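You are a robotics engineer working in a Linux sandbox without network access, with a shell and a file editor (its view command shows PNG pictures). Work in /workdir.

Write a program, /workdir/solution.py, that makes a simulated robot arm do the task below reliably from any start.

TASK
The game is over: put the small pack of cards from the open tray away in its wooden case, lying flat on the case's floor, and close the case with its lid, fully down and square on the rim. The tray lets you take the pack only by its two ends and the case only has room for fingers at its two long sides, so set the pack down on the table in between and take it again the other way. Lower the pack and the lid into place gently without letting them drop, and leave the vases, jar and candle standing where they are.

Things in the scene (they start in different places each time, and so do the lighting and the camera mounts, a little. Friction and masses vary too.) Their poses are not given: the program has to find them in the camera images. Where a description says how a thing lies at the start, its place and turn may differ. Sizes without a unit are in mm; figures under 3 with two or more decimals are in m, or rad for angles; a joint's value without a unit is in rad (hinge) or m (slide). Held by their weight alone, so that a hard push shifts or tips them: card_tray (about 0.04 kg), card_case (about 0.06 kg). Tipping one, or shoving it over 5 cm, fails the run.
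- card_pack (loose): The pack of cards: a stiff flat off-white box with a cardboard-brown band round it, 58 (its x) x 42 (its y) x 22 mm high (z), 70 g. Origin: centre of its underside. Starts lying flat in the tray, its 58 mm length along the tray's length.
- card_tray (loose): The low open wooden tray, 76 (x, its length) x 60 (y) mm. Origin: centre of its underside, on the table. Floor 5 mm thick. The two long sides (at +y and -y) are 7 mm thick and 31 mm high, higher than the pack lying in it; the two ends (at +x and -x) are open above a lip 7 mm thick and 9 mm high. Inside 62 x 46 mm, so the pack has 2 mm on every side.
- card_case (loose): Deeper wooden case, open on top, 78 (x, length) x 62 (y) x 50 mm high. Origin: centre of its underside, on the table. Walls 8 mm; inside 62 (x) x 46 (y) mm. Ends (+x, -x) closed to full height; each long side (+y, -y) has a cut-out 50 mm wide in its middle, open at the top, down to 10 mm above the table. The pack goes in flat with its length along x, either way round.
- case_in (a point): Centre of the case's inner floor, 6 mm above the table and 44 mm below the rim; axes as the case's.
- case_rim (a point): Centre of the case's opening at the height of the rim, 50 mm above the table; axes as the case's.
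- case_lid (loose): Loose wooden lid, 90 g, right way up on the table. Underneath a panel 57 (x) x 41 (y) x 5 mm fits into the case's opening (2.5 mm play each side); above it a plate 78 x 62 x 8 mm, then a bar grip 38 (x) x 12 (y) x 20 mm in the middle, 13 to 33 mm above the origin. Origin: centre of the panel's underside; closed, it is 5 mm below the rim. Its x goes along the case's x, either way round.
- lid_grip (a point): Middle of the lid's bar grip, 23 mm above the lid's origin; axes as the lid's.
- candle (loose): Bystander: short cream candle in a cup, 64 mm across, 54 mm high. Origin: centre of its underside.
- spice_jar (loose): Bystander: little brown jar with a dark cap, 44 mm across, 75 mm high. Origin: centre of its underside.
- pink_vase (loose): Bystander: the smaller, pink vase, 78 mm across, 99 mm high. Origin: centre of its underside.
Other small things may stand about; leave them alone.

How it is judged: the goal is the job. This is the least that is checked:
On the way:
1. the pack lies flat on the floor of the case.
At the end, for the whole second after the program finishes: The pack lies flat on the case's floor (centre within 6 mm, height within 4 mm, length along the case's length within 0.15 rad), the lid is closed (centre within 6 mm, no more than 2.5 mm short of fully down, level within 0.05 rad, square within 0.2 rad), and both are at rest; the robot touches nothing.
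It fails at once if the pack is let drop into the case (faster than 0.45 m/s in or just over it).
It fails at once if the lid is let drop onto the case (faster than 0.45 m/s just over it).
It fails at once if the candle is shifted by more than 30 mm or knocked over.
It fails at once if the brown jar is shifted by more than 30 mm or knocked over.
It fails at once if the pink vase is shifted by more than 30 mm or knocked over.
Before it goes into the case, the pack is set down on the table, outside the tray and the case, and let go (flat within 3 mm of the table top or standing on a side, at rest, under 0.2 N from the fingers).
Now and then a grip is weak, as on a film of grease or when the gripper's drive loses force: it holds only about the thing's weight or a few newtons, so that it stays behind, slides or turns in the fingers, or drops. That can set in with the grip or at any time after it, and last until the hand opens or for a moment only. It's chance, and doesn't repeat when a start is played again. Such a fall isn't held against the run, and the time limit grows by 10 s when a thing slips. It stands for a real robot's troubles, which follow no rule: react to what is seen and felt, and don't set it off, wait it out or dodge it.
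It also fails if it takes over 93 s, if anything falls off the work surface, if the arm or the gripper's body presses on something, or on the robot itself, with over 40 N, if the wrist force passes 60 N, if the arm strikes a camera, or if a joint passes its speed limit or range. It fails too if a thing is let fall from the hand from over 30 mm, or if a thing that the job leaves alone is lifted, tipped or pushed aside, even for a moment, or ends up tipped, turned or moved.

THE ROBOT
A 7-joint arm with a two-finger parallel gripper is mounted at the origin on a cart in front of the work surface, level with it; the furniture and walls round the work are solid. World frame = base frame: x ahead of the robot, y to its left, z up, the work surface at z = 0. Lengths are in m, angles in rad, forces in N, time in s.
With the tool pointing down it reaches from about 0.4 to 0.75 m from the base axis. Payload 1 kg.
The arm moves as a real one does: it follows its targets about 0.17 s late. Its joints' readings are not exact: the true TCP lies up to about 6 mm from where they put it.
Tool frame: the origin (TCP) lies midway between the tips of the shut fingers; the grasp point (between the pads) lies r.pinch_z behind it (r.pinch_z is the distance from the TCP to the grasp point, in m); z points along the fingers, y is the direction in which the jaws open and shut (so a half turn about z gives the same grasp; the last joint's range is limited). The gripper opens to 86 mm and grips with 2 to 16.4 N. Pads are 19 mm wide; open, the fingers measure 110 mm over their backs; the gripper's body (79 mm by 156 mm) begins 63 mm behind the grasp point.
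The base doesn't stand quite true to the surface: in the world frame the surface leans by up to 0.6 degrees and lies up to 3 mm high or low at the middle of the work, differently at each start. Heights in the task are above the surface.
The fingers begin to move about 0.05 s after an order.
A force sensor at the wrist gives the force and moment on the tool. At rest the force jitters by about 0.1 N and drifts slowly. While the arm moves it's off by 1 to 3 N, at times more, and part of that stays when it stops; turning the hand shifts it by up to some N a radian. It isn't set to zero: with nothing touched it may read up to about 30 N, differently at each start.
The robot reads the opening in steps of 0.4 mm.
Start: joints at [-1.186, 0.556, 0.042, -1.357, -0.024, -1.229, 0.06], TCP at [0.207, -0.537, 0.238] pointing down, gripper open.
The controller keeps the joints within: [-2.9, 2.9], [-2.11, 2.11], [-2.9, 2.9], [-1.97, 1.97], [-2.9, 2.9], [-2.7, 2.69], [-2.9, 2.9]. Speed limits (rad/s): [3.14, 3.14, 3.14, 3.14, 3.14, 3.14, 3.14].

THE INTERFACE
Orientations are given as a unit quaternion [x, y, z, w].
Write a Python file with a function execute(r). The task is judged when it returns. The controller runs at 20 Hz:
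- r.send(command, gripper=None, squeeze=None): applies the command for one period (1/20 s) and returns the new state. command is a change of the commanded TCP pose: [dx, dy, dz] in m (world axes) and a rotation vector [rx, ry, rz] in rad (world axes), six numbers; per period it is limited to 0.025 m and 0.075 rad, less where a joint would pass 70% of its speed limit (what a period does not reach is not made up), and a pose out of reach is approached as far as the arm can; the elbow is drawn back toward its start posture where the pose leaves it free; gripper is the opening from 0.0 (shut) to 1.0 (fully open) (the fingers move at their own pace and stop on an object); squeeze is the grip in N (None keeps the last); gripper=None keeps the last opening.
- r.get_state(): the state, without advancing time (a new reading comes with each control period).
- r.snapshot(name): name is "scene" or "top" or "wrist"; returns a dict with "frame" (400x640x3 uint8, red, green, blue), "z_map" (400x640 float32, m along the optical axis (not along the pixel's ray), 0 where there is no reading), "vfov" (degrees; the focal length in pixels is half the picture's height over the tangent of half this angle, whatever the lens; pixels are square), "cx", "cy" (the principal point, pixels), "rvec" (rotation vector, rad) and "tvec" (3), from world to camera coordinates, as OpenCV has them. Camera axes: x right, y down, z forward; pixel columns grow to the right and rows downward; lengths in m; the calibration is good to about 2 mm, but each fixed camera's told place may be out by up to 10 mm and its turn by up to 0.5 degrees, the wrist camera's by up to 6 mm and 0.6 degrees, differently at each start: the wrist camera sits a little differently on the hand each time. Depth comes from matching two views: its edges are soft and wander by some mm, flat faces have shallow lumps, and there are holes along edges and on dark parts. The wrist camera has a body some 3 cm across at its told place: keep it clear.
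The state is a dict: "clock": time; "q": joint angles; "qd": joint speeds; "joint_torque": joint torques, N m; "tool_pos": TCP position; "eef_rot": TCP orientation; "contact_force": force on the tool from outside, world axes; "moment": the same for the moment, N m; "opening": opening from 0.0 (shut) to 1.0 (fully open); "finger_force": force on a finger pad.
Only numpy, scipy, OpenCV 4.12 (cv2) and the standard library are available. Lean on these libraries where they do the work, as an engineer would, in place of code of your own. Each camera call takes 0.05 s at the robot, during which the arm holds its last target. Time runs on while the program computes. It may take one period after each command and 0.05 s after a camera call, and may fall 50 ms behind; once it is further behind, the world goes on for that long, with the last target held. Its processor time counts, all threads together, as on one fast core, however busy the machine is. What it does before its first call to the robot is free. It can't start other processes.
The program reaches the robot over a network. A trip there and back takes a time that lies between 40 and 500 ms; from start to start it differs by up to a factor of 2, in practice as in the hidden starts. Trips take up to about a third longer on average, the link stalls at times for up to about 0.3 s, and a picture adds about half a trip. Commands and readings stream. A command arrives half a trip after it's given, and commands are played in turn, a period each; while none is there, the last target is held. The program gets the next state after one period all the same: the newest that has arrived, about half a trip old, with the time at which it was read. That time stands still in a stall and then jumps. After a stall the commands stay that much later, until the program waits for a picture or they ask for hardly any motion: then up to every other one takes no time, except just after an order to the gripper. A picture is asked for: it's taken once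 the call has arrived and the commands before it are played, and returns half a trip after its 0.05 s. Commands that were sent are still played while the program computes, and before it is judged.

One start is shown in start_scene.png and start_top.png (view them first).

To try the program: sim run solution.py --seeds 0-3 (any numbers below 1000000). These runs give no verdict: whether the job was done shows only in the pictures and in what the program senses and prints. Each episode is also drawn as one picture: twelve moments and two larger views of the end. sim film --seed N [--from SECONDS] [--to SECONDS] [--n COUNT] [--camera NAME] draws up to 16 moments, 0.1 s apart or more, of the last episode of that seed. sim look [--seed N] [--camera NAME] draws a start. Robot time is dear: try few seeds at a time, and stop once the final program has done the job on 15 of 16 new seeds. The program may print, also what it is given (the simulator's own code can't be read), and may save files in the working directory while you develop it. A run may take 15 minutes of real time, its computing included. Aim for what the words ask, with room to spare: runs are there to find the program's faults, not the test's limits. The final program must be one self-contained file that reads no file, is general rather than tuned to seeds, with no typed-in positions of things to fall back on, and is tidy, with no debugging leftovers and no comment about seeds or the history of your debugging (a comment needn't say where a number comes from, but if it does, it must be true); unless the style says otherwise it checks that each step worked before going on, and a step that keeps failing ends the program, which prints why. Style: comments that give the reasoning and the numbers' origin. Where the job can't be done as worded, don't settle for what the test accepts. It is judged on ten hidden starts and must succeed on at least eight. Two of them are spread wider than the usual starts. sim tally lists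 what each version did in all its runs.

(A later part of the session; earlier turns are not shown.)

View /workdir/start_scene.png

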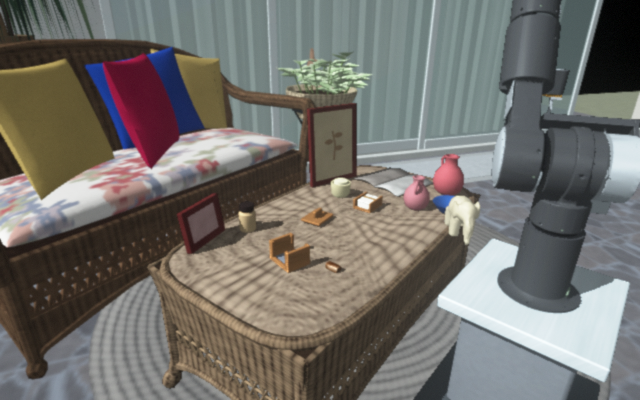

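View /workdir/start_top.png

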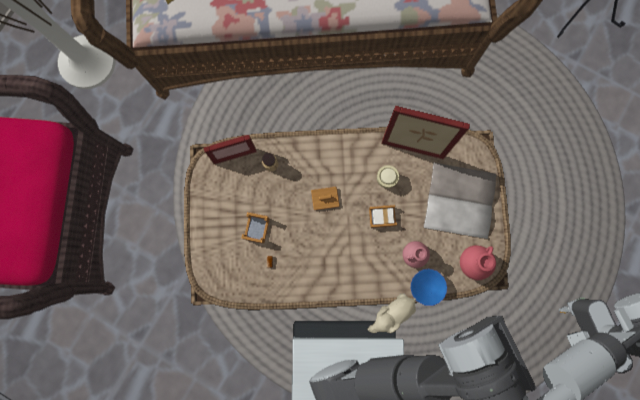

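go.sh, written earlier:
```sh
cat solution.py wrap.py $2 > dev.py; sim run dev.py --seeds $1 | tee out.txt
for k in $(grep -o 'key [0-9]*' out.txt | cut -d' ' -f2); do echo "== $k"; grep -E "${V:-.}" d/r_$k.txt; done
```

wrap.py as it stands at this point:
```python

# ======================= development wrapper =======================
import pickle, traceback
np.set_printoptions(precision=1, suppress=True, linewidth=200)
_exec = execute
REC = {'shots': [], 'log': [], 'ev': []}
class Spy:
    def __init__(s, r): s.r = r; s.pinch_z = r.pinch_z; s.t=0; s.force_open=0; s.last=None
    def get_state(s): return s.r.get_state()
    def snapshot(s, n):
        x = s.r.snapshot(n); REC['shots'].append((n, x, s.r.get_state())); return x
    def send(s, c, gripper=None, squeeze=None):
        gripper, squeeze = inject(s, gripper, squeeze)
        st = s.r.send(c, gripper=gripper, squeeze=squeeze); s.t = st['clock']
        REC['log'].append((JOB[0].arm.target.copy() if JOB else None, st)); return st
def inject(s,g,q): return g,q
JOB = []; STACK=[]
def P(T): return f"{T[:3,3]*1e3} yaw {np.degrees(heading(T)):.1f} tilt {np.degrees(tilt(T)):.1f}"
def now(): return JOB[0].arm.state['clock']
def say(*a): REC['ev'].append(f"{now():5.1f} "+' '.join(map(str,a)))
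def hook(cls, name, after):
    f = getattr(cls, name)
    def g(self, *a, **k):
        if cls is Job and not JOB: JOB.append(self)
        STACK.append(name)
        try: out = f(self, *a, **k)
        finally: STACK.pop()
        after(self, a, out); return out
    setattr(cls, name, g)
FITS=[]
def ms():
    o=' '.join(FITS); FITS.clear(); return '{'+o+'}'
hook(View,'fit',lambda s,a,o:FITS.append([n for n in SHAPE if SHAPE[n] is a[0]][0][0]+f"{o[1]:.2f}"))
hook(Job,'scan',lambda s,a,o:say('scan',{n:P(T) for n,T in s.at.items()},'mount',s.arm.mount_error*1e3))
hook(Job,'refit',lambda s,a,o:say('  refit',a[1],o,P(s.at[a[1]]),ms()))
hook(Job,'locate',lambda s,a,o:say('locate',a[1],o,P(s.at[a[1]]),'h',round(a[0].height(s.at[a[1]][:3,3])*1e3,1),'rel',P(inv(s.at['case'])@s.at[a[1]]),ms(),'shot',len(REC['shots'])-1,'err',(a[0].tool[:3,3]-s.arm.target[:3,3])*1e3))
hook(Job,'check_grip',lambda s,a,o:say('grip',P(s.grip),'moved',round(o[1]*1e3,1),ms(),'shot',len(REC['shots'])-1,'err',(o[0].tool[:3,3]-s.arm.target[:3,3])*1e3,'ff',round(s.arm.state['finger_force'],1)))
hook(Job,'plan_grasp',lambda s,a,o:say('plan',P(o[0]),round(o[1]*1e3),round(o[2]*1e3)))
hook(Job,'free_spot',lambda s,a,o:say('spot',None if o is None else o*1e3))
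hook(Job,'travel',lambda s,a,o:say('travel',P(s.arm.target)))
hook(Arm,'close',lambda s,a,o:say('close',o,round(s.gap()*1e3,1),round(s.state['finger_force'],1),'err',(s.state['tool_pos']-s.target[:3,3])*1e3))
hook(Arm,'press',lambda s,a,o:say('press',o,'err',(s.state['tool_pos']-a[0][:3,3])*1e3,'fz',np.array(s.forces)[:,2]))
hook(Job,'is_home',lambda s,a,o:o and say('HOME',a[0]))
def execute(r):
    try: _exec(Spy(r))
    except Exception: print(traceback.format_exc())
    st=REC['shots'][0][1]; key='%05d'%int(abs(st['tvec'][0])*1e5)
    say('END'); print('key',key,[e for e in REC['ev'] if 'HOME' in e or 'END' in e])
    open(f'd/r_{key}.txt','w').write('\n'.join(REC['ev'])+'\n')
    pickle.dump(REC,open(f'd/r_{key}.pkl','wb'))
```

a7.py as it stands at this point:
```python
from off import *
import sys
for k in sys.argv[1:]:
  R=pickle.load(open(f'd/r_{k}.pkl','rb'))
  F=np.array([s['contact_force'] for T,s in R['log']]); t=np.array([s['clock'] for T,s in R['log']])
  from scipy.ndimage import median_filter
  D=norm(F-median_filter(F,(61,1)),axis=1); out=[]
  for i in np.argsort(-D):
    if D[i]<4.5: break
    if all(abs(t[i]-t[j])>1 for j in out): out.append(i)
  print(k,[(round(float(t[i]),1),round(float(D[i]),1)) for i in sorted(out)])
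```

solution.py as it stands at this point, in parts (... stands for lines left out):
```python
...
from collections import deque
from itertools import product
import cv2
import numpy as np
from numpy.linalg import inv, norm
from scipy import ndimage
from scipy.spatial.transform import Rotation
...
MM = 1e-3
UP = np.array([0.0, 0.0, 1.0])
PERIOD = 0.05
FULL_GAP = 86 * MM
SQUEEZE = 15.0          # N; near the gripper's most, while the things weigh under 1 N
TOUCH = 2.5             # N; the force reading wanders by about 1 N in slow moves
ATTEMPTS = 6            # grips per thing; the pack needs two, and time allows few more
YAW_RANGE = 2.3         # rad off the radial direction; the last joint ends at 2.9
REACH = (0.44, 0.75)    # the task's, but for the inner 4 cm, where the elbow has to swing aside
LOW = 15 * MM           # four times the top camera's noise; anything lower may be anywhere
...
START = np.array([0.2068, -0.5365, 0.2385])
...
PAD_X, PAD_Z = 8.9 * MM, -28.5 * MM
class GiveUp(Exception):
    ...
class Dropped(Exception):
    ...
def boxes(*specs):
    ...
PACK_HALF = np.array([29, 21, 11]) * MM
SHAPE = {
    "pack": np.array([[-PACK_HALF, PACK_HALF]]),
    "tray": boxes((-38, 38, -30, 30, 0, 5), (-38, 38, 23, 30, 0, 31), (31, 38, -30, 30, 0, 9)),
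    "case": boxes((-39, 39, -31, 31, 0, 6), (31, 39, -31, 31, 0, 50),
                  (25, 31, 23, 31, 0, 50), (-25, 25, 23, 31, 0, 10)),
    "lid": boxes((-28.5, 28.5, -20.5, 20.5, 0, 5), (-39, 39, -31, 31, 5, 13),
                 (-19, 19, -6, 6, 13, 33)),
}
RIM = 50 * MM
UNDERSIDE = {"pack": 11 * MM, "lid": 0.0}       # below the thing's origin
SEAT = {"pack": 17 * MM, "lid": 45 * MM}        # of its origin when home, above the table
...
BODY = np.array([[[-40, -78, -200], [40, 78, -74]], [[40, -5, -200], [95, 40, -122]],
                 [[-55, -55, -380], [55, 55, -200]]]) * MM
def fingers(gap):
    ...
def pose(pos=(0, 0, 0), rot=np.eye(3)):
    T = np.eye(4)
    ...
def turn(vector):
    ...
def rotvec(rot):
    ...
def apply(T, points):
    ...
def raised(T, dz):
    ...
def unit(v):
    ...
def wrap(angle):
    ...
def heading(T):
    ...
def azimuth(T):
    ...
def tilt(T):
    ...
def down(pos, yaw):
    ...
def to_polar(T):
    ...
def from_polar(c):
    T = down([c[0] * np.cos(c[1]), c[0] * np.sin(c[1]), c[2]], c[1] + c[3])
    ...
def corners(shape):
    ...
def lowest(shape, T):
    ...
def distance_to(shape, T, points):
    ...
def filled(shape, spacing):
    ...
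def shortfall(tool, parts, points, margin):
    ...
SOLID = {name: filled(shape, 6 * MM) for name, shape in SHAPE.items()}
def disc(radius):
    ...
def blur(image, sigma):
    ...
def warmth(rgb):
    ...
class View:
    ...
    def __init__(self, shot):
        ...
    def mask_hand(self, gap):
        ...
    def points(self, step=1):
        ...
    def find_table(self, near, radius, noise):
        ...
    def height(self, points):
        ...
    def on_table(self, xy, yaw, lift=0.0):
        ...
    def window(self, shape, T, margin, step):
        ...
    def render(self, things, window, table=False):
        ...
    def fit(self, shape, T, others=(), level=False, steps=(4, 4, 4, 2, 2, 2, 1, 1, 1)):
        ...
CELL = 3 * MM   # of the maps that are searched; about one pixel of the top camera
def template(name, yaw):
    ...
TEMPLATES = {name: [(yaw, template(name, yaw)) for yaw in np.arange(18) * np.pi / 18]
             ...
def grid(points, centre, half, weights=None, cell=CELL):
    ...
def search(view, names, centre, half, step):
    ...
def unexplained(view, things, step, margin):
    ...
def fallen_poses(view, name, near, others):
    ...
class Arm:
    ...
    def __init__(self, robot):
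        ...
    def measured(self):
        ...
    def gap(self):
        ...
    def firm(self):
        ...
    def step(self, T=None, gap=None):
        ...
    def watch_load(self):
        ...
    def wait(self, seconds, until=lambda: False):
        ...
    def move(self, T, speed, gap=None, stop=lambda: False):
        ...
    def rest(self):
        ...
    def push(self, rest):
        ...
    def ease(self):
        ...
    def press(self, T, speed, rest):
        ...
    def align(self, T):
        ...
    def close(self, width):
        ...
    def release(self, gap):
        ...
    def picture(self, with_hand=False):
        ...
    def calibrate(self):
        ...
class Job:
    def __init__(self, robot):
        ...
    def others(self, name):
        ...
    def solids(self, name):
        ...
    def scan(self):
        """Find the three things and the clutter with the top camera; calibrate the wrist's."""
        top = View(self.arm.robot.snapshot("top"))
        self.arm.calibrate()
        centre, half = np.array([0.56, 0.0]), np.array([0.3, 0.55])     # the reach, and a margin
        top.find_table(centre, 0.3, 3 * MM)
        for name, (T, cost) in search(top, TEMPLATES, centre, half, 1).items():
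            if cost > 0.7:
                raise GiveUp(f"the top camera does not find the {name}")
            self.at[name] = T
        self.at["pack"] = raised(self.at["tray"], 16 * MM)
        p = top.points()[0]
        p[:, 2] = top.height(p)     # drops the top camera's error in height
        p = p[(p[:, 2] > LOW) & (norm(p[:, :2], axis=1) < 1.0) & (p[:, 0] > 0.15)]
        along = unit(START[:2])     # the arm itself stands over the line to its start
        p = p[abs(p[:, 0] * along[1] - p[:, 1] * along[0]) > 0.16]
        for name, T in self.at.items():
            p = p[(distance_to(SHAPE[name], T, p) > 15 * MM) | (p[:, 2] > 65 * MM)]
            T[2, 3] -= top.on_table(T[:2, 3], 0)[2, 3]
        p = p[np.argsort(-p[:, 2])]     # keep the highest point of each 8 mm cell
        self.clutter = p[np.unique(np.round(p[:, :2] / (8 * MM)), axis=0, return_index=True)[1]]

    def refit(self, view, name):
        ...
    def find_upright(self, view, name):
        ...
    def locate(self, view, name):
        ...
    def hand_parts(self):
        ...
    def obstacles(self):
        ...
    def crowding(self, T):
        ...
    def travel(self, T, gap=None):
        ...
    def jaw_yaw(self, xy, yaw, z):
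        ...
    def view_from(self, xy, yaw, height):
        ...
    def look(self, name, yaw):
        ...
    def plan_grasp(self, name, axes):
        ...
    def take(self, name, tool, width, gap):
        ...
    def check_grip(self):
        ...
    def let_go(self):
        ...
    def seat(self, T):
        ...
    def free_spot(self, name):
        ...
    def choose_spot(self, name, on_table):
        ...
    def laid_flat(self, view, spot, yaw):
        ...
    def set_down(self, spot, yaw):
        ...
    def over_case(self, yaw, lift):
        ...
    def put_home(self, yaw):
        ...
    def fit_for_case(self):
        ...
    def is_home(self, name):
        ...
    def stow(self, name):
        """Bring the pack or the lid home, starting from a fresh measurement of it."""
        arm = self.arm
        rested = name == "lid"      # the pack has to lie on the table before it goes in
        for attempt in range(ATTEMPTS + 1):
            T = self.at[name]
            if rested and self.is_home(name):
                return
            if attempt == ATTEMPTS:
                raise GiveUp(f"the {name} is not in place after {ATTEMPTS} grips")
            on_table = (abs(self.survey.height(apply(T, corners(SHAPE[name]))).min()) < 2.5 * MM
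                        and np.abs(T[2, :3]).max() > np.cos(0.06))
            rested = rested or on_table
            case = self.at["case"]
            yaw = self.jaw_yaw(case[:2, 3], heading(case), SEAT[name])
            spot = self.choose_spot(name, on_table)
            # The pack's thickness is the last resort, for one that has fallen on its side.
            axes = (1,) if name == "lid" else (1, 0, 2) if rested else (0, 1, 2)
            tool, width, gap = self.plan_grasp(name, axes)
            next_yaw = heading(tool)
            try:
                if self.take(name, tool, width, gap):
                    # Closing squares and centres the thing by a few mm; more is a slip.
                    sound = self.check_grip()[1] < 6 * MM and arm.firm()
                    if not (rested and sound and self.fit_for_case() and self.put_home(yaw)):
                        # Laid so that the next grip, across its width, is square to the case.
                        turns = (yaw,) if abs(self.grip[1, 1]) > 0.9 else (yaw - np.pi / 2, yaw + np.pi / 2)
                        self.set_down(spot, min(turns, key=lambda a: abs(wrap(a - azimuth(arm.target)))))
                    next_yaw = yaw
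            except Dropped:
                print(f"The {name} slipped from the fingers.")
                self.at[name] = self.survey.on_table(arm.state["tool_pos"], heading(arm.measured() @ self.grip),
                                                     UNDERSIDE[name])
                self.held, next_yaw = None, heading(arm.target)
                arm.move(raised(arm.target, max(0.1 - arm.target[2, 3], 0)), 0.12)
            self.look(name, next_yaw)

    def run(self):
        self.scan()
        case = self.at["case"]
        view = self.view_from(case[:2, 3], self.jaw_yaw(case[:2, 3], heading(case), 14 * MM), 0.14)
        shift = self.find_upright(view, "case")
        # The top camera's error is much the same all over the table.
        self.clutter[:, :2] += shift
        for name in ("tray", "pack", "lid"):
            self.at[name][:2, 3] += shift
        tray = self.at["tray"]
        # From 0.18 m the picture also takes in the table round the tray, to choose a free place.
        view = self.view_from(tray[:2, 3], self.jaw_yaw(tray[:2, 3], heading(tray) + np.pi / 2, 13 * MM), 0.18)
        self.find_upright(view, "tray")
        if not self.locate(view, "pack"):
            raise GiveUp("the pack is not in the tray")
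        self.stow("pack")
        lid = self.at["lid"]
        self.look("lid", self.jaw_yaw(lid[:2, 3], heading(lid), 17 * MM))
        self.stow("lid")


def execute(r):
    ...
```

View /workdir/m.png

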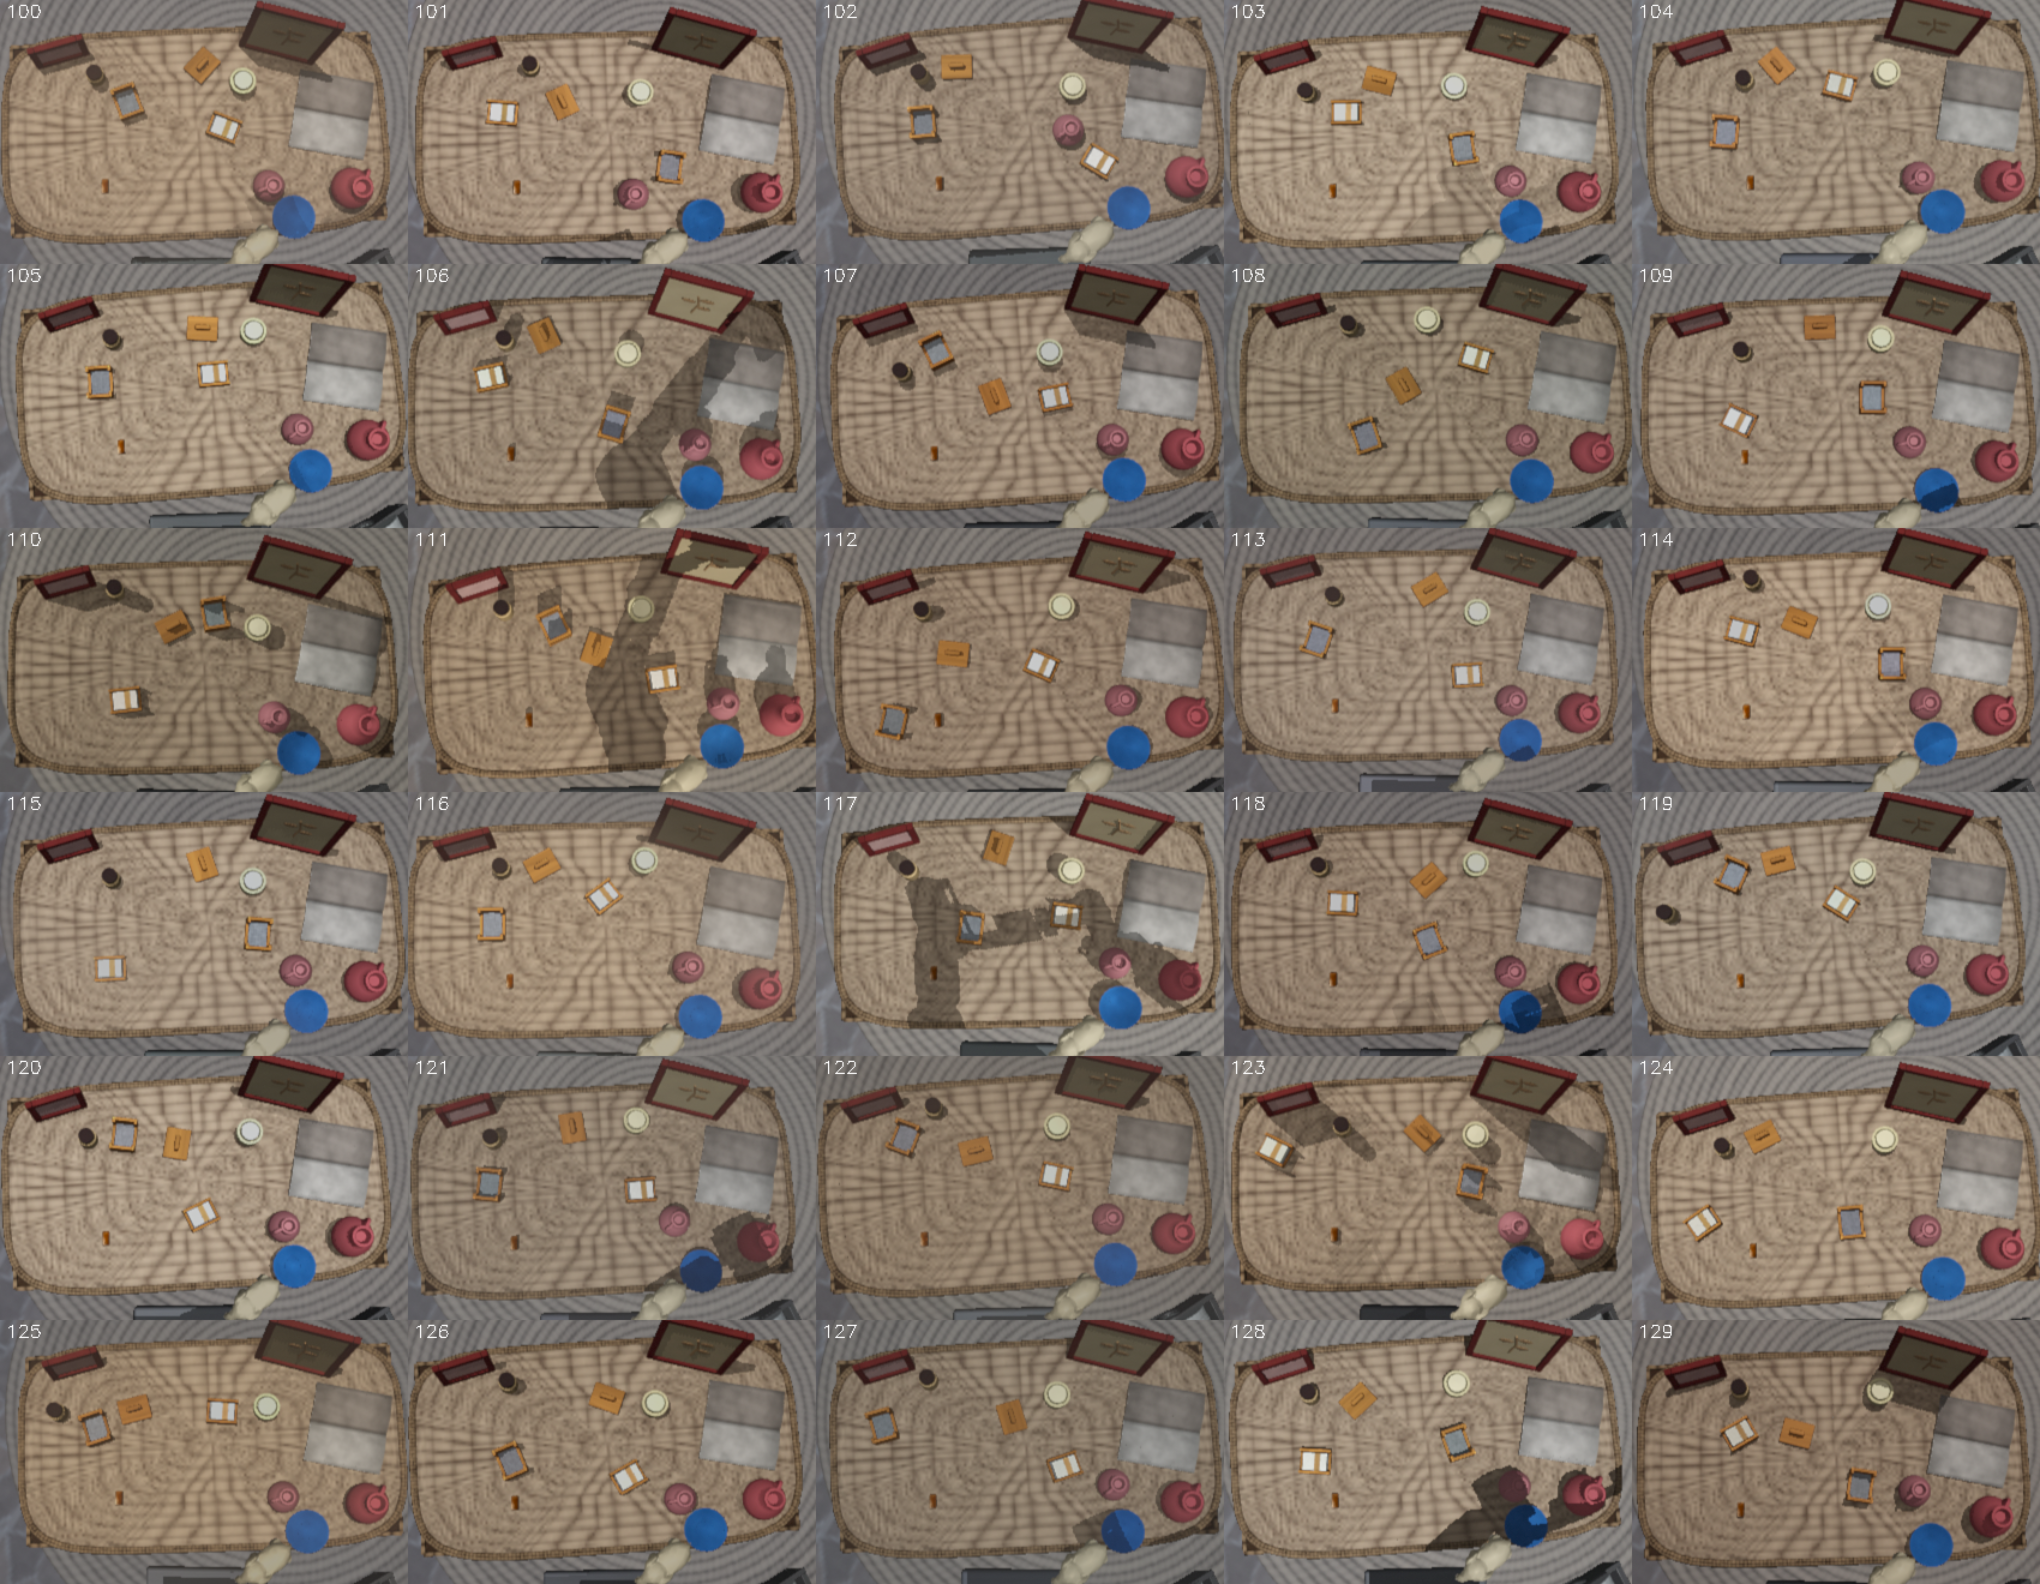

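```bash
cd /workdir; python3 - <<'E'
s=open('wrap.py').read()
s=s.replace("    st=REC['shots'][0][1]","    REC['final']=r.snapshot('top')\n    st=REC['shots'][0][1]")
open('wrap.py','w').write(s)
E
cat > ba.py <<'E'
import pickle,sys,cv2,numpy as np
rows=[]
for k in sys.argv[1:]:
    R=pickle.load(open(f'd/r_{k}.pkl','rb')); a=R['shots'][0][1]['frame'][100:320,180:520,::-1]; b=R['final']['frame'][100:320,180:520,::-1]
    w=cv2.resize(R['shots'][-1][1]['frame'][50:380,130:460,::-1],(220,220))
    rows.append(np.hstack([a,np.clip(cv2.absdiff(a,b)*3.,0,255).astype('u1'),w]))
if len(rows)%2: rows.append(rows[0]*0)
cv2.imwrite('m.png',np.vstack([np.hstack(rows[i:i+2]) for i in range(0,len(rows),2)]))
E
V='XXX' bash go.sh 101,102,110,117,121,123 | grep -v drawn; K=$(grep -o 'key [0-9]*' out.txt | cut -d' ' -f2); python3 ba.py $K; python3 a7.py $K; for k in $K; do grep -E 'spot|plan' d/r_$k.txt | head -2; done
```

View /workdir/m.png

```text
seed 101: ran (51.25 s, 1.02 s of it while the program computed)
  peaks (forces smoothed over 0.04 s; joint_speed as a share of its limit): {'wrist_N': 8.77, 'joint_speed': 0.45}
  printed:
    The lid slipped from the fingers.
    Done: the pack is in the case and the lid is closed.
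    key 05574 [' 30.9 HOME pack', ' 49.5 HOME lid', ' 49.5 END']
seed 102: ran (47.95 s, 0.62 s of it while the program computed)
  peaks (forces smoothed over 0.04 s; joint_speed as a share of its limit): {'wrist_N': 6.63, 'joint_speed': 0.44}
  printed:
    Done: the pack is in the case and the lid is closed.
    key 11791 [' 33.1 HOME pack', ' 46.3 HOME lid', ' 46.3 END']
seed 110: ran (46.91 s, 0.84 s of it while the program computed)
  peaks (forces smoothed over 0.04 s; joint_speed as a share of its limit): {'wrist_N': 9.07, 'joint_speed': 0.43}
  printed:
    Done: the pack is in the case and the lid is closed.
    key 05787 [' 31.7 HOME pack', ' 45.0 HOME lid', ' 45.0 END']
seed 117: ran (42.89 s, 1.03 s of it while the program computed)
  peaks (forces smoothed over 0.04 s; joint_speed as a share of its limit): {'wrist_N': 12.82, 'joint_speed': 0.44}
  printed:
    Done: the pack is in the case and the lid is closed.
    key 08698 [' 29.2 HOME pack', ' 41.1 HOME lid', ' 41.1 END']
seed 121: ran (45.59 s, 0.79 s of it while the program computed)
  peaks (forces smoothed over 0.04 s; joint_speed as a share of its limit): {'wrist_N': 14.78, 'joint_speed': 0.42}
  printed:
    Done: the pack is in the case and the lid is closed.
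    key 05412 [' 31.4 HOME pack', ' 43.9 HOME lid', ' 43.9 END']
seed 123: ran (47.07 s, 1.12 s of it while the program computed)
  peaks (forces smoothed over 0.04 s; joint_speed as a share of its limit): {'wrist_N': 5.83, 'joint_speed': 0.4}
  printed:
    Done: the pack is in the case and the lid is closed.
    key 07160 [' 31.8 HOME pack', ' 45.2 HOME lid', ' 45.2 END']
6 run
== 05574
== 11791
== 05787
== 08698
== 05412
== 07160
05574 [(15.5, 6.5), (20.9, 9.6), (28.7, 5.0)]
11791 [(17.3, 6.9), (44.6, 5.9)]
05787 [(15.5, 4.6), (21.1, 9.3), (29.3, 7.6), (35.7, 5.6)]
08698 [(14.6, 12.6), (27.0, 7.0), (39.3, 5.6)]
05412 [(15.2, 16.2), (29.3, 5.0)]
07160 [(15.9, 5.9), (20.9, 5.3), (29.6, 5.4)]
  6.0 spot [485.   71.2]
  6.0 plan [557.6 268.7  11.6] yaw -3.2 tilt 0.7 58 74
  6.6 spot None
  7.8 spot [493.   40.6]
  6.2 spot [490.9  33.2]
  6.2 plan [418.5 190.8  13.5] yaw 6.9 tilt 1.1 58 74
  6.0 spot [573.7  15.4]
  6.0 plan [ 521.2 -102.1   13.3] yaw -7.3 tilt 0.4 58 74
  6.6 spot [504.7  35.5]
  6.6 plan [502.2 -92.   13.2] yaw 3.6 tilt 0.4 58 74
  6.4 spot [524.2 267.7]
  6.4 plan [581.7 380.2  17.6] yaw -25.4 tilt 0.2 58 74
```

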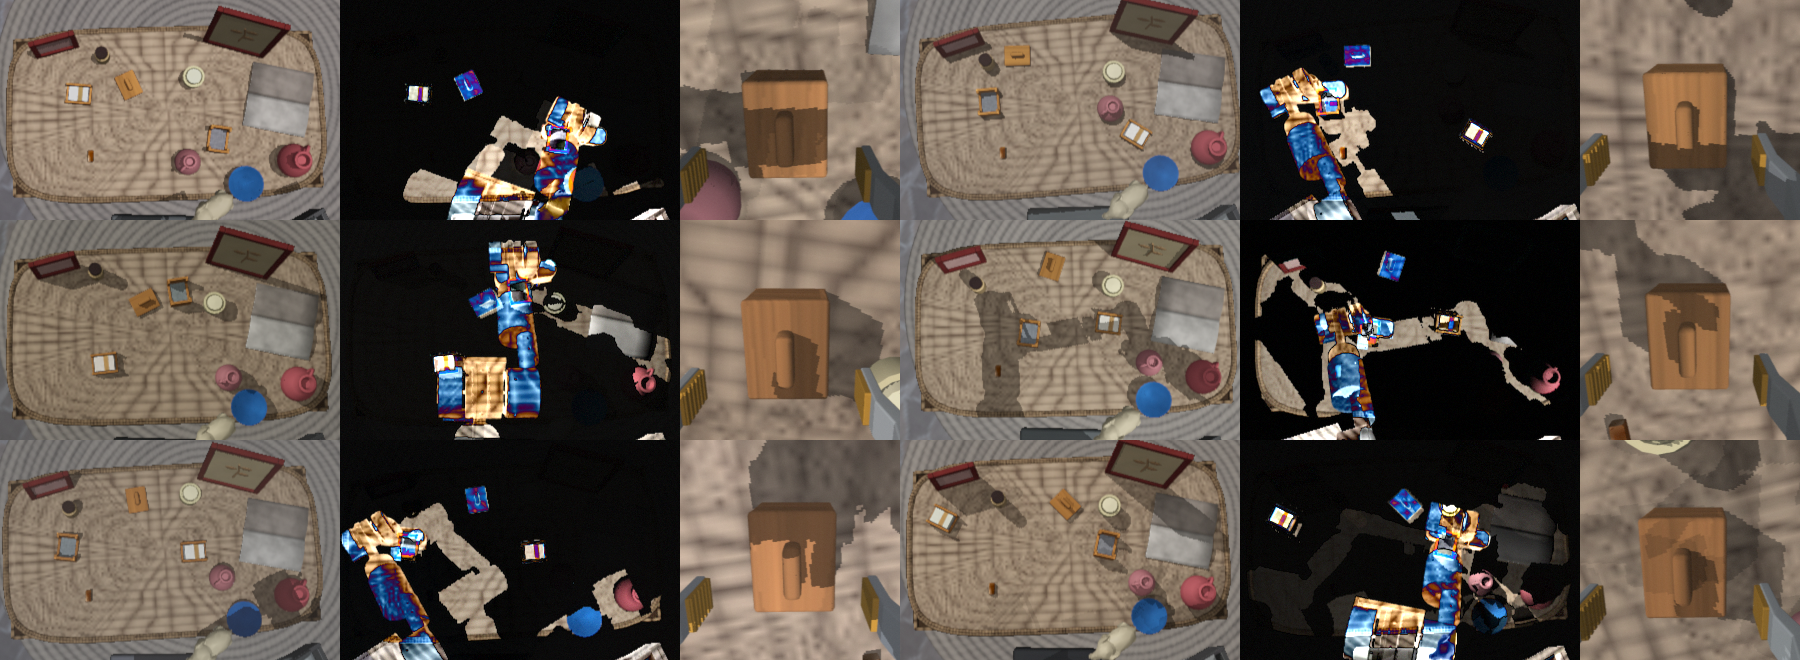

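```bash
cd /workdir; python3 -m pyflakes solution.py 2>&1 | head; awk 'length>110{print FILENAME": "FNR": "length}' solution.py; sed -n '1,/^# -* motion/p' solution.py | sed -n '1,100p;190,345p'
```

```text
solution.py: 327: 111
solution.py: 1030: 112
solution.py: 1047: 111
"""Put the pack of cards away in its case and close the lid.

The top camera finds the things roughly (it may be 2 cm out) and maps what stands
about. Everything fine is measured with the wrist camera, by matching the things'
known shapes to its depth picture. The case leaves only 2 mm of play, less than the
errors of the arm and the camera mount, so the held thing and the case are measured
in the same picture, where those errors cancel.

Each stage is a loop of "look where the thing lies, do the next move for that
state", so a thing that stays behind, slides or falls is simply taken again.
Poses are 4x4 matrices in the world frame, lengths are in m.
"""
from collections import deque
from itertools import product

import cv2
import numpy as np
from numpy.linalg import inv, norm
from scipy import ndimage
from scipy.spatial.transform import Rotation

cv2.setNumThreads(1)    # all threads' time is charged, so more would gain nothing

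MM = 1e-3
UP = np.array([0.0, 0.0, 1.0])
PERIOD = 0.05
FULL_GAP = 86 * MM
SQUEEZE = 15.0          # N; near the gripper's most, while the things weigh under 1 N
TOUCH = 2.5             # N; the force reading wanders by about 1 N in slow moves
ATTEMPTS = 6            # grips per thing; the pack needs two, and time allows few more
YAW_RANGE = 2.3         # rad off the radial direction; the last joint ends at 2.9
REACH = (0.44, 0.75)    # the task's, but for the inner 4 cm, where the elbow has to swing aside
LOW = 15 * MM           # four times the top camera's noise; anything lower may be anywhere
# The controller's first target: the task's start TCP, with the last digit measured.
# The first reading won't do, as the arm rests 5 mm off it until it first moves.
START = np.array([0.2068, -0.5365, 0.2385])
# The pads' camera-side face and upper edge in the tool frame, as `calibrate` measures
# them. Found by viewing one thing at several wrist turns and by touching the table.
PAD_X, PAD_Z = 8.9 * MM, -28.5 * MM


class GiveUp(Exception):
    """The job cannot be carried on; the message says why."""


class Dropped(Exception):
    """The fingers have closed further than the held thing allows."""


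# ------------------------------------------------------------------ shapes

def boxes(*specs):
    """Boxes (n, lo/hi, xyz) in m from (x0, x1, y0, y1, z0, z1) in mm, mirrored in x and y."""
    out = set()
    for x0, x1, y0, y1, z0, z1 in specs:
        for xs, ys in product(((x0, x1), (-x1, -x0)), ((y0, y1), (-y1, -y0))):
            out.add(tuple(zip(xs, ys, (z0, z1))))
    return np.array(sorted(out)) * MM


# All sizes are the task's. The pack's frame is put at its centre, so that it
# is the same box whichever face is up; the others keep the task's origins.
PACK_HALF = np.array([29, 21, 11]) * MM
SHAPE = {
    "pack": np.array([[-PACK_HALF, PACK_HALF]]),
    "tray": boxes((-38, 38, -30, 30, 0, 5), (-38, 38, 23, 30, 0, 31), (31, 38, -30, 30, 0, 9)),
    "case": boxes((-39, 39, -31, 31, 0, 6), (31, 39, -31, 31, 0, 50),
                  (25, 31, 23, 31, 0, 50), (-25, 25, 23, 31, 0, 10)),
    "lid": boxes((-28.5, 28.5, -20.5, 20.5, 0, 5), (-39, 39, -31, 31, 5, 13),
                 (-19, 19, -6, 6, 13, 33)),
}
RIM = 50 * MM
UNDERSIDE = {"pack": 11 * MM, "lid": 0.0}       # below the thing's origin
SEAT = {"pack": 17 * MM, "lid": 45 * MM}        # of its origin when home, above the table
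# In the tool frame: the gripper's body (the task's sizes), a box round the camera's
# told place and its bracket, and the wrist behind them (by eye).
BODY = np.array([[[-40, -78, -200], [40, 78, -74]], [[40, -5, -200], [95, 40, -122]],
                 [[-55, -55, -380], [55, 55, -200]]]) * MM


def fingers(gap):
    """The fingers in the tool frame at a given gap, as the wrist camera's depth shows them."""
    y = gap / MM / 2
    return boxes((-10, 10, y, y + 9, -30, 0), (-10, 10, y + 2, y + 14, -80, -30))


# ------------------------------------------------------------------- poses

def pose(pos=(0, 0, 0), rot=np.eye(3)):
    T = np.eye(4)
    T[:3, :3], T[:3, 3] = rot, pos
    return T


def turn(vector):
    return Rotation.from_rotvec(vector).as_matrix()


def rotvec(rot):
    return Rotation.from_matrix(rot[:3, :3]).as_rotvec()
            enter, leave = np.minimum(a, b).max(axis=1), np.maximum(a, b).min(axis=1)
            worst = np.max(-enter[enter < leave], initial=worst)
        worst = max(worst, LOW - lowest(shape, T))
    return worst


SOLID = {name: filled(shape, 6 * MM) for name, shape in SHAPE.items()}


# ------------------------------------------------------------------ vision

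def disc(radius):
    return cv2.getStructuringElement(cv2.MORPH_ELLIPSE, (2 * radius + 1,) * 2)


def blur(image, sigma):
    return cv2.GaussianBlur(image, (0, 0), sigma)


def warmth(rgb):
    """log(red / blue): alike in light and shade; wood is well above the table, card below."""
    return np.log((rgb[:, 0] + 4) / (rgb[:, 2] + 4))


class View:
    """One picture, with the camera's pose in the world and the table plane seen in it."""

    def __init__(self, shot):
        self.rgb, self.z = shot["frame"], shot["z_map"]
        rows, cols = self.z.shape
        self.f = rows / 2 / np.tan(np.radians(shot["vfov"]) / 2)
        self.centre = np.array([shot["cx"], shot["cy"]])
        self.ray_x = ((np.arange(cols) - shot["cx"]) / self.f).astype(np.float32)
        self.ray_y = ((np.arange(rows) - shot["cy"]) / self.f).astype(np.float32)
        self.camera = inv(pose(np.ravel(shot["tvec"]), turn(np.ravel(shot["rvec"]))))
        self.tool = None    # the tool's pose when a wrist picture was taken
        self.hand = []      # (shape, pose) of the fingers, if they are in the picture
        self.table = None   # a frame on the table plane, z up
        # Along tall edges the depth is smeared between the near and the far surface.
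        spread = cv2.dilate(self.z, disc(1)) - cv2.erode(np.where(self.z > 0, self.z, 9), disc(1))
        self.sound = (self.z > 0) & (spread < 0.04 * self.z)

    def mask_hand(self, gap):
        """Leave the gripper out of the picture's points: the fingers, and its body close by."""
        self.hand = [(fingers(gap), self.tool)]
        w = self.window(*self.hand[0], 10, 1)
        self.sound[w] &= cv2.dilate((self.render(self.hand, w) < 9).astype(np.uint8), disc(5)) == 0
        self.sound &= self.z > 0.1

    def points(self, step=1):
        """World points and their colours."""
        v, u = (i * step for i in np.nonzero(self.sound[::step, ::step]))
        rays = np.column_stack([self.ray_x[u], self.ray_y[v], np.ones(len(u))])
        return apply(self.camera, rays * self.z[v, u, None]), self.rgb[v, u].astype(np.float32)

    def find_table(self, near, radius, noise):
        """Fit the table plane round a place, narrowing the band of points to the noise."""
        p = self.points(5)[0]
        p = p[(norm(p[:, :2] - near[:2], axis=1) < radius) & (abs(p[:, 2]) < 0.03)]
        if len(p) < 100:
            raise GiveUp("the table is not in view")
        A = np.column_stack([p[:, :2] - near[:2], np.ones(len(p))])
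        plane = np.array([0, 0, np.percentile(p[:, 2], 35)])
        for band in (5, 3, 2, 2):
            keep = abs(p[:, 2] - A @ plane) < band * noise
            plane = np.linalg.lstsq(A[keep], p[keep, 2], rcond=None)[0]
        self.table = pose([*near[:2], plane[2]], turn([plane[1], -plane[0], 0]))

    def height(self, points):
        return (points - self.table[:3, 3]) @ self.table[:3, 2]

    def on_table(self, xy, yaw, lift=0.0):
        """Pose of a thing that stands level at xy, its origin `lift` above the table."""
        p = np.array([*xy[:2], 0.0])
        p[2] = lift - self.height(p)
        return pose(p, self.table[:3, :3] @ turn(yaw * UP))

    def window(self, shape, T, margin, step):
        """Row and column slices round a shape's image."""
        p = apply(inv(self.camera) @ T, corners(shape).reshape(-1, 3))
        uv = p[:, :2] / np.maximum(p[:, 2:], 0.02) * self.f + self.centre
        size = self.z.shape[::-1]
        lo = np.clip(uv.min(axis=0) - margin, 0, size).astype(int)
        hi = np.clip(uv.max(axis=0) + margin, 0, size).astype(int)
        return slice(lo[1], hi[1], step), slice(lo[0], hi[0], step)

    def render(self, things, window, table=False):
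        """Depth picture of (shape, pose) pairs, by the slab test of rays against boxes."""
        x, y = self.ray_x[window[1]][None], self.ray_y[window[0]][:, None]
        depth = np.full((y.size, x.size), 9, np.float32)
        if table:
            C = (inv(self.table) @ self.camera).astype(np.float32)
            depth = -C[2, 3] / np.minimum(C[2, 0] * x + C[2, 1] * y + C[2, 2], -0.1)
        for shape, T in things:
            C = (inv(T) @ self.camera).astype(np.float32)
            slow = [1 / (C[k, 0] * x + C[k, 1] * y + C[k, 2] + 1e-12) for k in range(3)]
            for lo, hi in (shape - C[:3, 3]).astype(np.float32):
                enter, leave = np.float32(0), np.float32(9)
                for k in range(3):
                    a, b = lo[k] * slow[k], hi[k] * slow[k]
                    enter = np.maximum(enter, np.minimum(a, b))
                    leave = np.minimum(leave, np.maximum(a, b))
                depth = np.where((enter < leave) & (enter < depth), enter, depth)
        return depth

    def fit(self, shape, T, others=(), level=False, steps=(4, 4, 4, 2, 2, 2, 1, 1, 1)):
        """Refine a pose until the rendered depth matches the picture; returns (pose, match).

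        Gauss-Newton on the range-flow equation, coarse to fine (`steps` are pixel
        strides). Faces and outlines both count, so every direction is pinned down.
        With `level` the thing may only slide and turn about its z. `match` is the share
        of the pixels on and just round the thing that agree with the picture.
        """
        match, cache = 0.0, {}
        for step in steps:
            if step not in cache:
                w = self.window(shape, T, 10 * step, step)
                if min(self.z[w].shape) < 8:
                    return T, 0.0
                cache[step] = w, self.render(others, w, table=True), self.render(self.hand, w)
            w, rest, hand = cache[step]
            own = self.render([(shape, T)], w)
            sharp = np.minimum(own, rest)
            hidden = cv2.dilate((hand < sharp).astype(np.uint8), disc(1 + 4 // step))
            valid = ((self.z[w] > 0) & (hidden == 0)).astype(np.float32)
            v, u = np.nonzero(cv2.dilate((own < rest).astype(np.uint8), disc(3)) * valid)
            if len(v) * step ** 2 < 600:
                return T, 0.0
            # Slopes come from shifting this thing alone, as its neighbours' edges stay put.
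            gy, gx = ((np.minimum(np.roll(own, -1, k), rest) - np.minimum(np.roll(own, 1, k), rest))
                      / (2 * step) for k in (0, 1))
            shown = (own < rest).astype(np.float32)
            # The sensor softens edges over about 1.3 px; the model is softened alike.
            model, gx, gy, shown = (blur(a, 1.3 / step) for a in (sharp, gx, gy, shown))
            edge = np.hypot(*np.gradient(model)) / step
            error = (self.z[w] - model) * valid
            if step > 1:    # blurring both further widens the range of capture
                error, share, gx, gy, shown, edge = (blur(a, 1.5) for a in (error, valid, gx, gy, shown, edge))
                error /= share + 1e-6
            error, gx, gy, shown, edge = (a[v, u] for a in (error, gx, gy, shown, edge))
            # Just outside the outline it is the nearest bit of the thing that moves the edge.
            z = np.where(own < 9, own, cv2.erode(own, disc(3)))[v, u]
            x, y = self.ray_x[w[1]][u], self.ray_y[w[0]][v]
            to_thing = inv(T) @ self.camera
            normal = np.column_stack([-gx * self.f / z, -gy * self.f / z,
                                      shown + (gx * x + gy * y) * self.f / z]) @ to_thing[:3, :3].T
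            lever = apply(to_thing, np.column_stack([x * z, y * z, z]))
            free = [0, 1, 5] if level else slice(None)
            J = np.hstack([normal, np.cross(lever, normal)])[:, free]
            # Seen in the pictures: noise under 1 mm on faces, edges wandering by under a pixel.
            sigma = 0.8 * np.hypot(MM, edge) * step
            weight = 1 / (sigma ** 2 + (error / 2) ** 2) / (1 + (error / sigma / 8) ** 2)
            match = np.mean(abs(error) < 2.5 * sigma)
            damping = np.diag(np.repeat([(2 * MM) ** -2, 0.05 ** -2], 3)[free])
            move = np.zeros(6)
            move[free] = np.linalg.solve((J.T * weight) @ J + damping, (J.T * weight) @ error)
```

```bash
cd /workdir; python3 - <<'E'
s=open('solution.py').read()
def rep(a,b):
    global s
    assert a in s,a
    s=s.replace(a,b)
rep('''                error, share, gx, gy, shown, edge = (blur(a, 1.5) for a in (error, valid, gx, gy, shown, edge))
                error /= share + 1e-6
''','''                error = blur(error, 1.5) / (blur(valid, 1.5) + 1e-6)
                gx, gy, shown, edge = (blur(a, 1.5) for a in (gx, gy, shown, edge))
''')
rep('''                self.at[name] = self.survey.on_table(arm.state["tool_pos"], heading(arm.measured() @ self.grip),
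                                                     UNDERSIDE[name])
''','''                last = arm.measured() @ self.grip       # it will be about there, and likely flat
                self.at[name] = self.survey.on_table(last[:2, 3], heading(last), UNDERSIDE[name])
''')
rep('''        view = self.view_from(tray[:2, 3], self.jaw_yaw(tray[:2, 3], heading(tray) + np.pi / 2, 13 * MM), 0.18)
''','''        yaw = self.jaw_yaw(tray[:2, 3], heading(tray) + np.pi / 2, 13 * MM)
        view = self.view_from(tray[:2, 3], yaw, 0.18)
''')
rep('''        case = self.at["case"]
        view = self.view_from(case''','''        # The case is measured first, with nothing in the hand to hide it.
        case = self.at["case"]
        view = self.view_from(case''')
rep('''by the slab test of rays against boxes."""''','''by the slab test of rays against boxes; 9 m is a miss."""''')
rep('''            weight = 1 / (sigma''','''            # Errors well beyond that count ever less, so unknown things in view do no harm.
            weight = 1 / (sigma''')
rep('''            if cost > 0.7:
''','''            if cost > 0.7:      # true matches cost up to about 0.3
''')
open('solution.py','w').write(s)
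E
awk 'length>110{print FNR": "length}' solution.py; md5sum solution.py; sim run solution.py --seeds 200-207
```

```text
d16ebd0699f4cd8624176cf7ca319b09  solution.py
seed 200: ran (45.78 s, 0.92 s of it while the program computed)
  peaks (forces smoothed over 0.04 s; joint_speed as a share of its limit): {'wrist_N': 9.1, 'joint_speed': 0.35}
  printed:
    Done: the pack is in the case and the lid is closed.
seed 201: ran (45.11 s, 0.94 s of it while the program computed)
  peaks (forces smoothed over 0.04 s; joint_speed as a share of its limit): {'wrist_N': 14.81, 'joint_speed': 0.44}
  printed:
    Done: the pack is in the case and the lid is closed.
seed 202: ran (86.06 s, 1.22 s of it while the program computed)
  peaks (forces smoothed over 0.04 s; joint_speed as a share of its limit): {'wrist_N': 15.8, 'joint_speed': 0.41}
  printed:
    Stopped: the pack is not in place after 6 grips.
seed 203: ran (45.82 s, 0.82 s of it while the program computed)
  peaks (forces smoothed over 0.04 s; joint_speed as a share of its limit): {'wrist_N': 15.39, 'joint_speed': 0.44}
  printed:
    Done: the pack is in the case and the lid is closed.
seed 204: ran (42.98 s, 0.69 s of it while the program computed)
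  peaks (forces smoothed over 0.04 s; joint_speed as a share of its limit): {'wrist_N': 7.89, 'joint_speed': 0.42}
  printed:
    Done: the pack is in the case and the lid is closed.
seed 205: ran (52.27 s, 0.61 s of it while the program computed)
  peaks (forces smoothed over 0.04 s; joint_speed as a share of its limit): {'wrist_N': 4.32, 'joint_speed': 0.46}
  printed:
    Done: the pack is in the case and the lid is closed.
seed 206: ran (43.44 s, 0.74 s of it while the program computed)
  peaks (forces smoothed over 0.04 s; joint_speed as a share of its limit): {'wrist_N': 12.06, 'joint_speed': 0.43}
  printed:
    Done: the pack is in the case and the lid is closed.
seed 207: ran (46.81 s, 0.74 s of it while the program computed)
  peaks (forces smoothed over 0.04 s; joint_speed as a share of its limit): {'wrist_N': 6.11, 'joint_speed': 0.38}
  printed:
    Done: the pack is in the case and the lid is closed.
seed 200 drawn, picture: /workdir/pics/film_42_200.png
seed 201 drawn, picture: /workdir/pics/film_42_201.png
seed 202 drawn, picture: /workdir/pics/film_42_202.png
seed 203 drawn, picture: /workdir/pics/film_42_203.png
seed 204 drawn, picture: /workdir/pics/film_42_204.png
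seed 205 drawn, picture: /workdir/pics/film_42_205.png
seed 206 drawn, picture: /workdir/pics/film_42_206.png
seed 207 drawn, picture: /workdir/pics/film_42_207.png
8 run
```

View /workdir/pics/film_42_202.png

```bash
cd /workdir; bash go.sh 202 | cut -c1-200 | head -75
```

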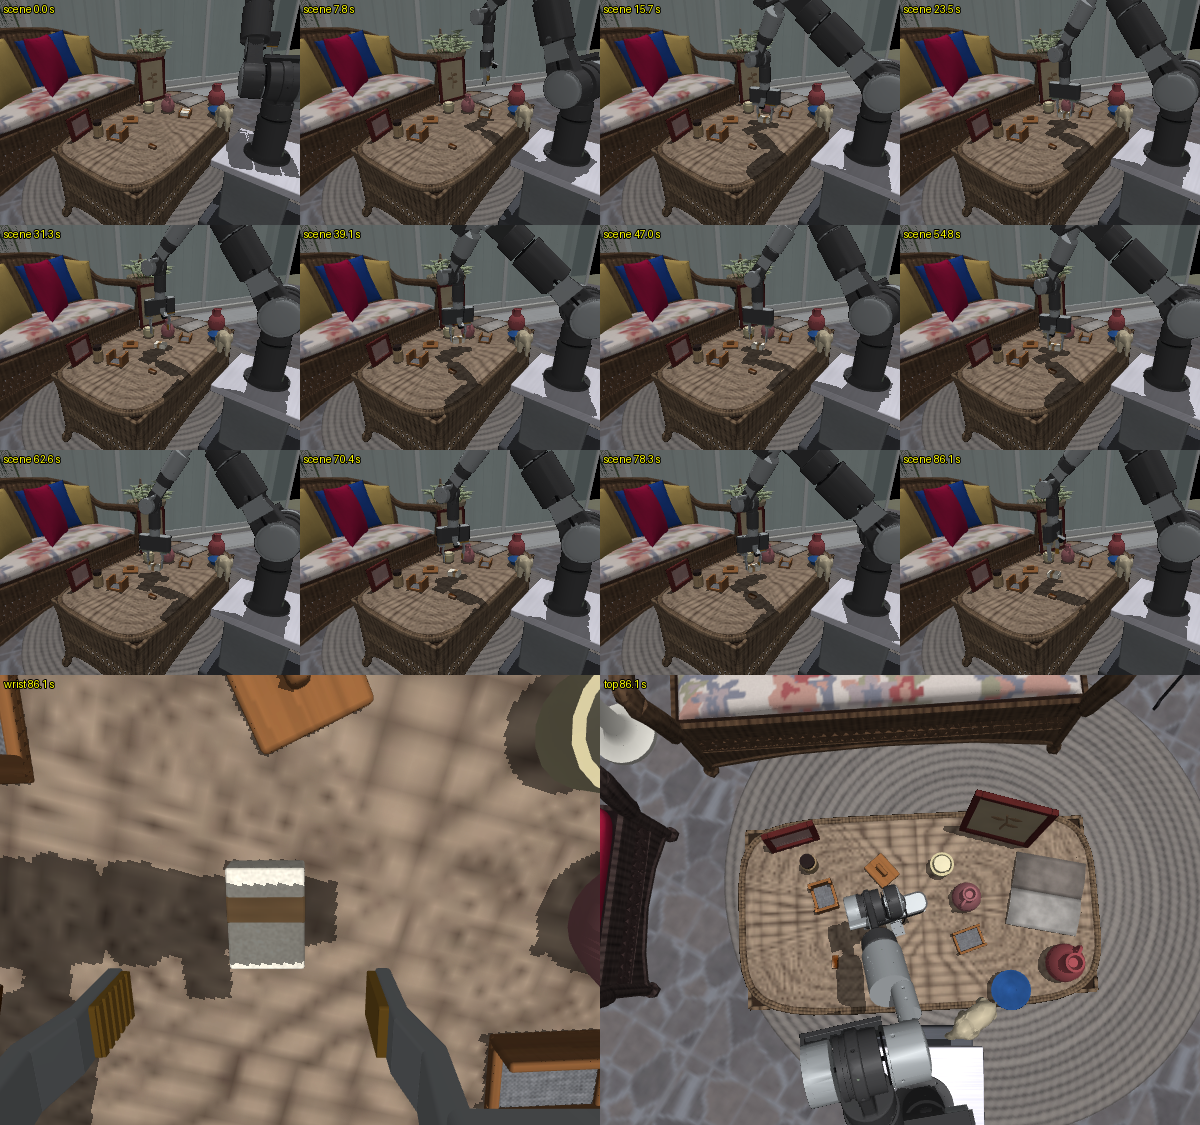

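```text
seed 202: ran (26.13 s, 0.65 s of it while the program computed)
  peaks (forces smoothed over 0.04 s; joint_speed as a share of its limit): {'wrist_N': 15.56, 'joint_speed': 0.42}
  printed:
    The pack slipped from the fingers.
    Stopped: there is no room for the fingers round the pack.
    key 05453 [' 24.4 END']
seed 202 drawn, picture: /workdir/pics/film_43_202.png
1 run
== 05453
  0.9 scan {'tray': '[ 438.5 -127.5    0. ] yaw 110.0 tilt 0.2', 'case': '[549.5 259.5   0. ] yaw 20.0 tilt 0.2', 'lid': '[618.5 106.5   0. ] yaw 40.0 tilt 0.2', 'pack': '[ 438.5 -127.5   16. ] yaw 11
  4.1 travel [549.5 259.5 140. ] yaw 20.0 tilt 0.0
  4.8   refit case True [547.  258.   -0.6] yaw 16.9 tilt 0.3 {c0.99}
  6.3 travel [ 436. -129.  180.] yaw 20.0 tilt 0.0
  7.0   refit tray True [ 434.5 -129.3   -1.4] yaw 109.8 tilt 0.4 {t0.98}
  7.0   refit tray True [ 434.5 -129.3   -1.4] yaw 109.8 tilt 0.4 {p0.99 t0.98}
  7.0 locate pack True [ 434.8 -127.9   14.5] yaw 109.4 tilt 0.2 h 15.9 rel [-219.3 -336.6   15.9] yaw 92.5 tilt 0.2 {p0.99} shot 3 err [ 2.1  1.4 -0.2]
  7.0 spot [477.3  -0.4]
  7.0 plan [ 434.8 -127.9   11.5] yaw 19.4 tilt 0.4 58 74
  7.8 travel [ 434.7 -127.7   44.6] yaw 19.4 tilt 0.4
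  9.2 close True 58.1 15.0 err [-0.4  0.1  0. ]
 10.6 grip [-0.9  0.2 -3.2] yaw -90.1 tilt 0.1 moved 1.3 {p0.99} shot 4 err [-0.3  0.1 -0.6] ff 15.0
 12.8 travel [477.8  -1.1  38.1] yaw -73.1 tilt 0.4
 13.5 grip [-1.2  0.3  2. ] yaw -90.3 tilt 0.9 moved 5.5 {p0.99} shot 5 err [-0.1 -0.  -0.5] ff 15.0
 15.5 press True err [-0.  -0.   0.5] fz [11.4 11.1 13.  13.8 17.5 19.4]
 18.1 travel [477.3  -0.4 100. ] yaw 16.9 tilt 0.0
 18.7 locate pack True [478.3  -0.4   9.8] yaw 17.2 tilt 0.4 h 11.0 rel [-140.7 -227.3   11. ] yaw 0.3 tilt 0.5 {p0.99} shot 6 err [ 1.5 -0.9  1.4]
 18.7 spot [490.8  17.1]
 18.7 plan [478.3  -0.4   6.8] yaw 107.2 tilt 0.3 58 74
 20.2 travel [478.2  -0.4  36.8] yaw 107.2 tilt 0.3
 21.6 close True 58.1 15.0 err [ 0.  -0.   0.1]
 23.5 travel [477.7  -0.6 100. ] yaw 107.2 tilt 0.0
 24.4 locate pack True [477.3   0.2   9.8] yaw 17.0 tilt 0.5 h 10.9 rel [-141.5 -226.4   10.9] yaw 0.1 tilt 0.3 {p0.99} shot 7 err [0.5 0.  1.2]
 24.4 spot [484.8  62.7]
 24.4 END
```

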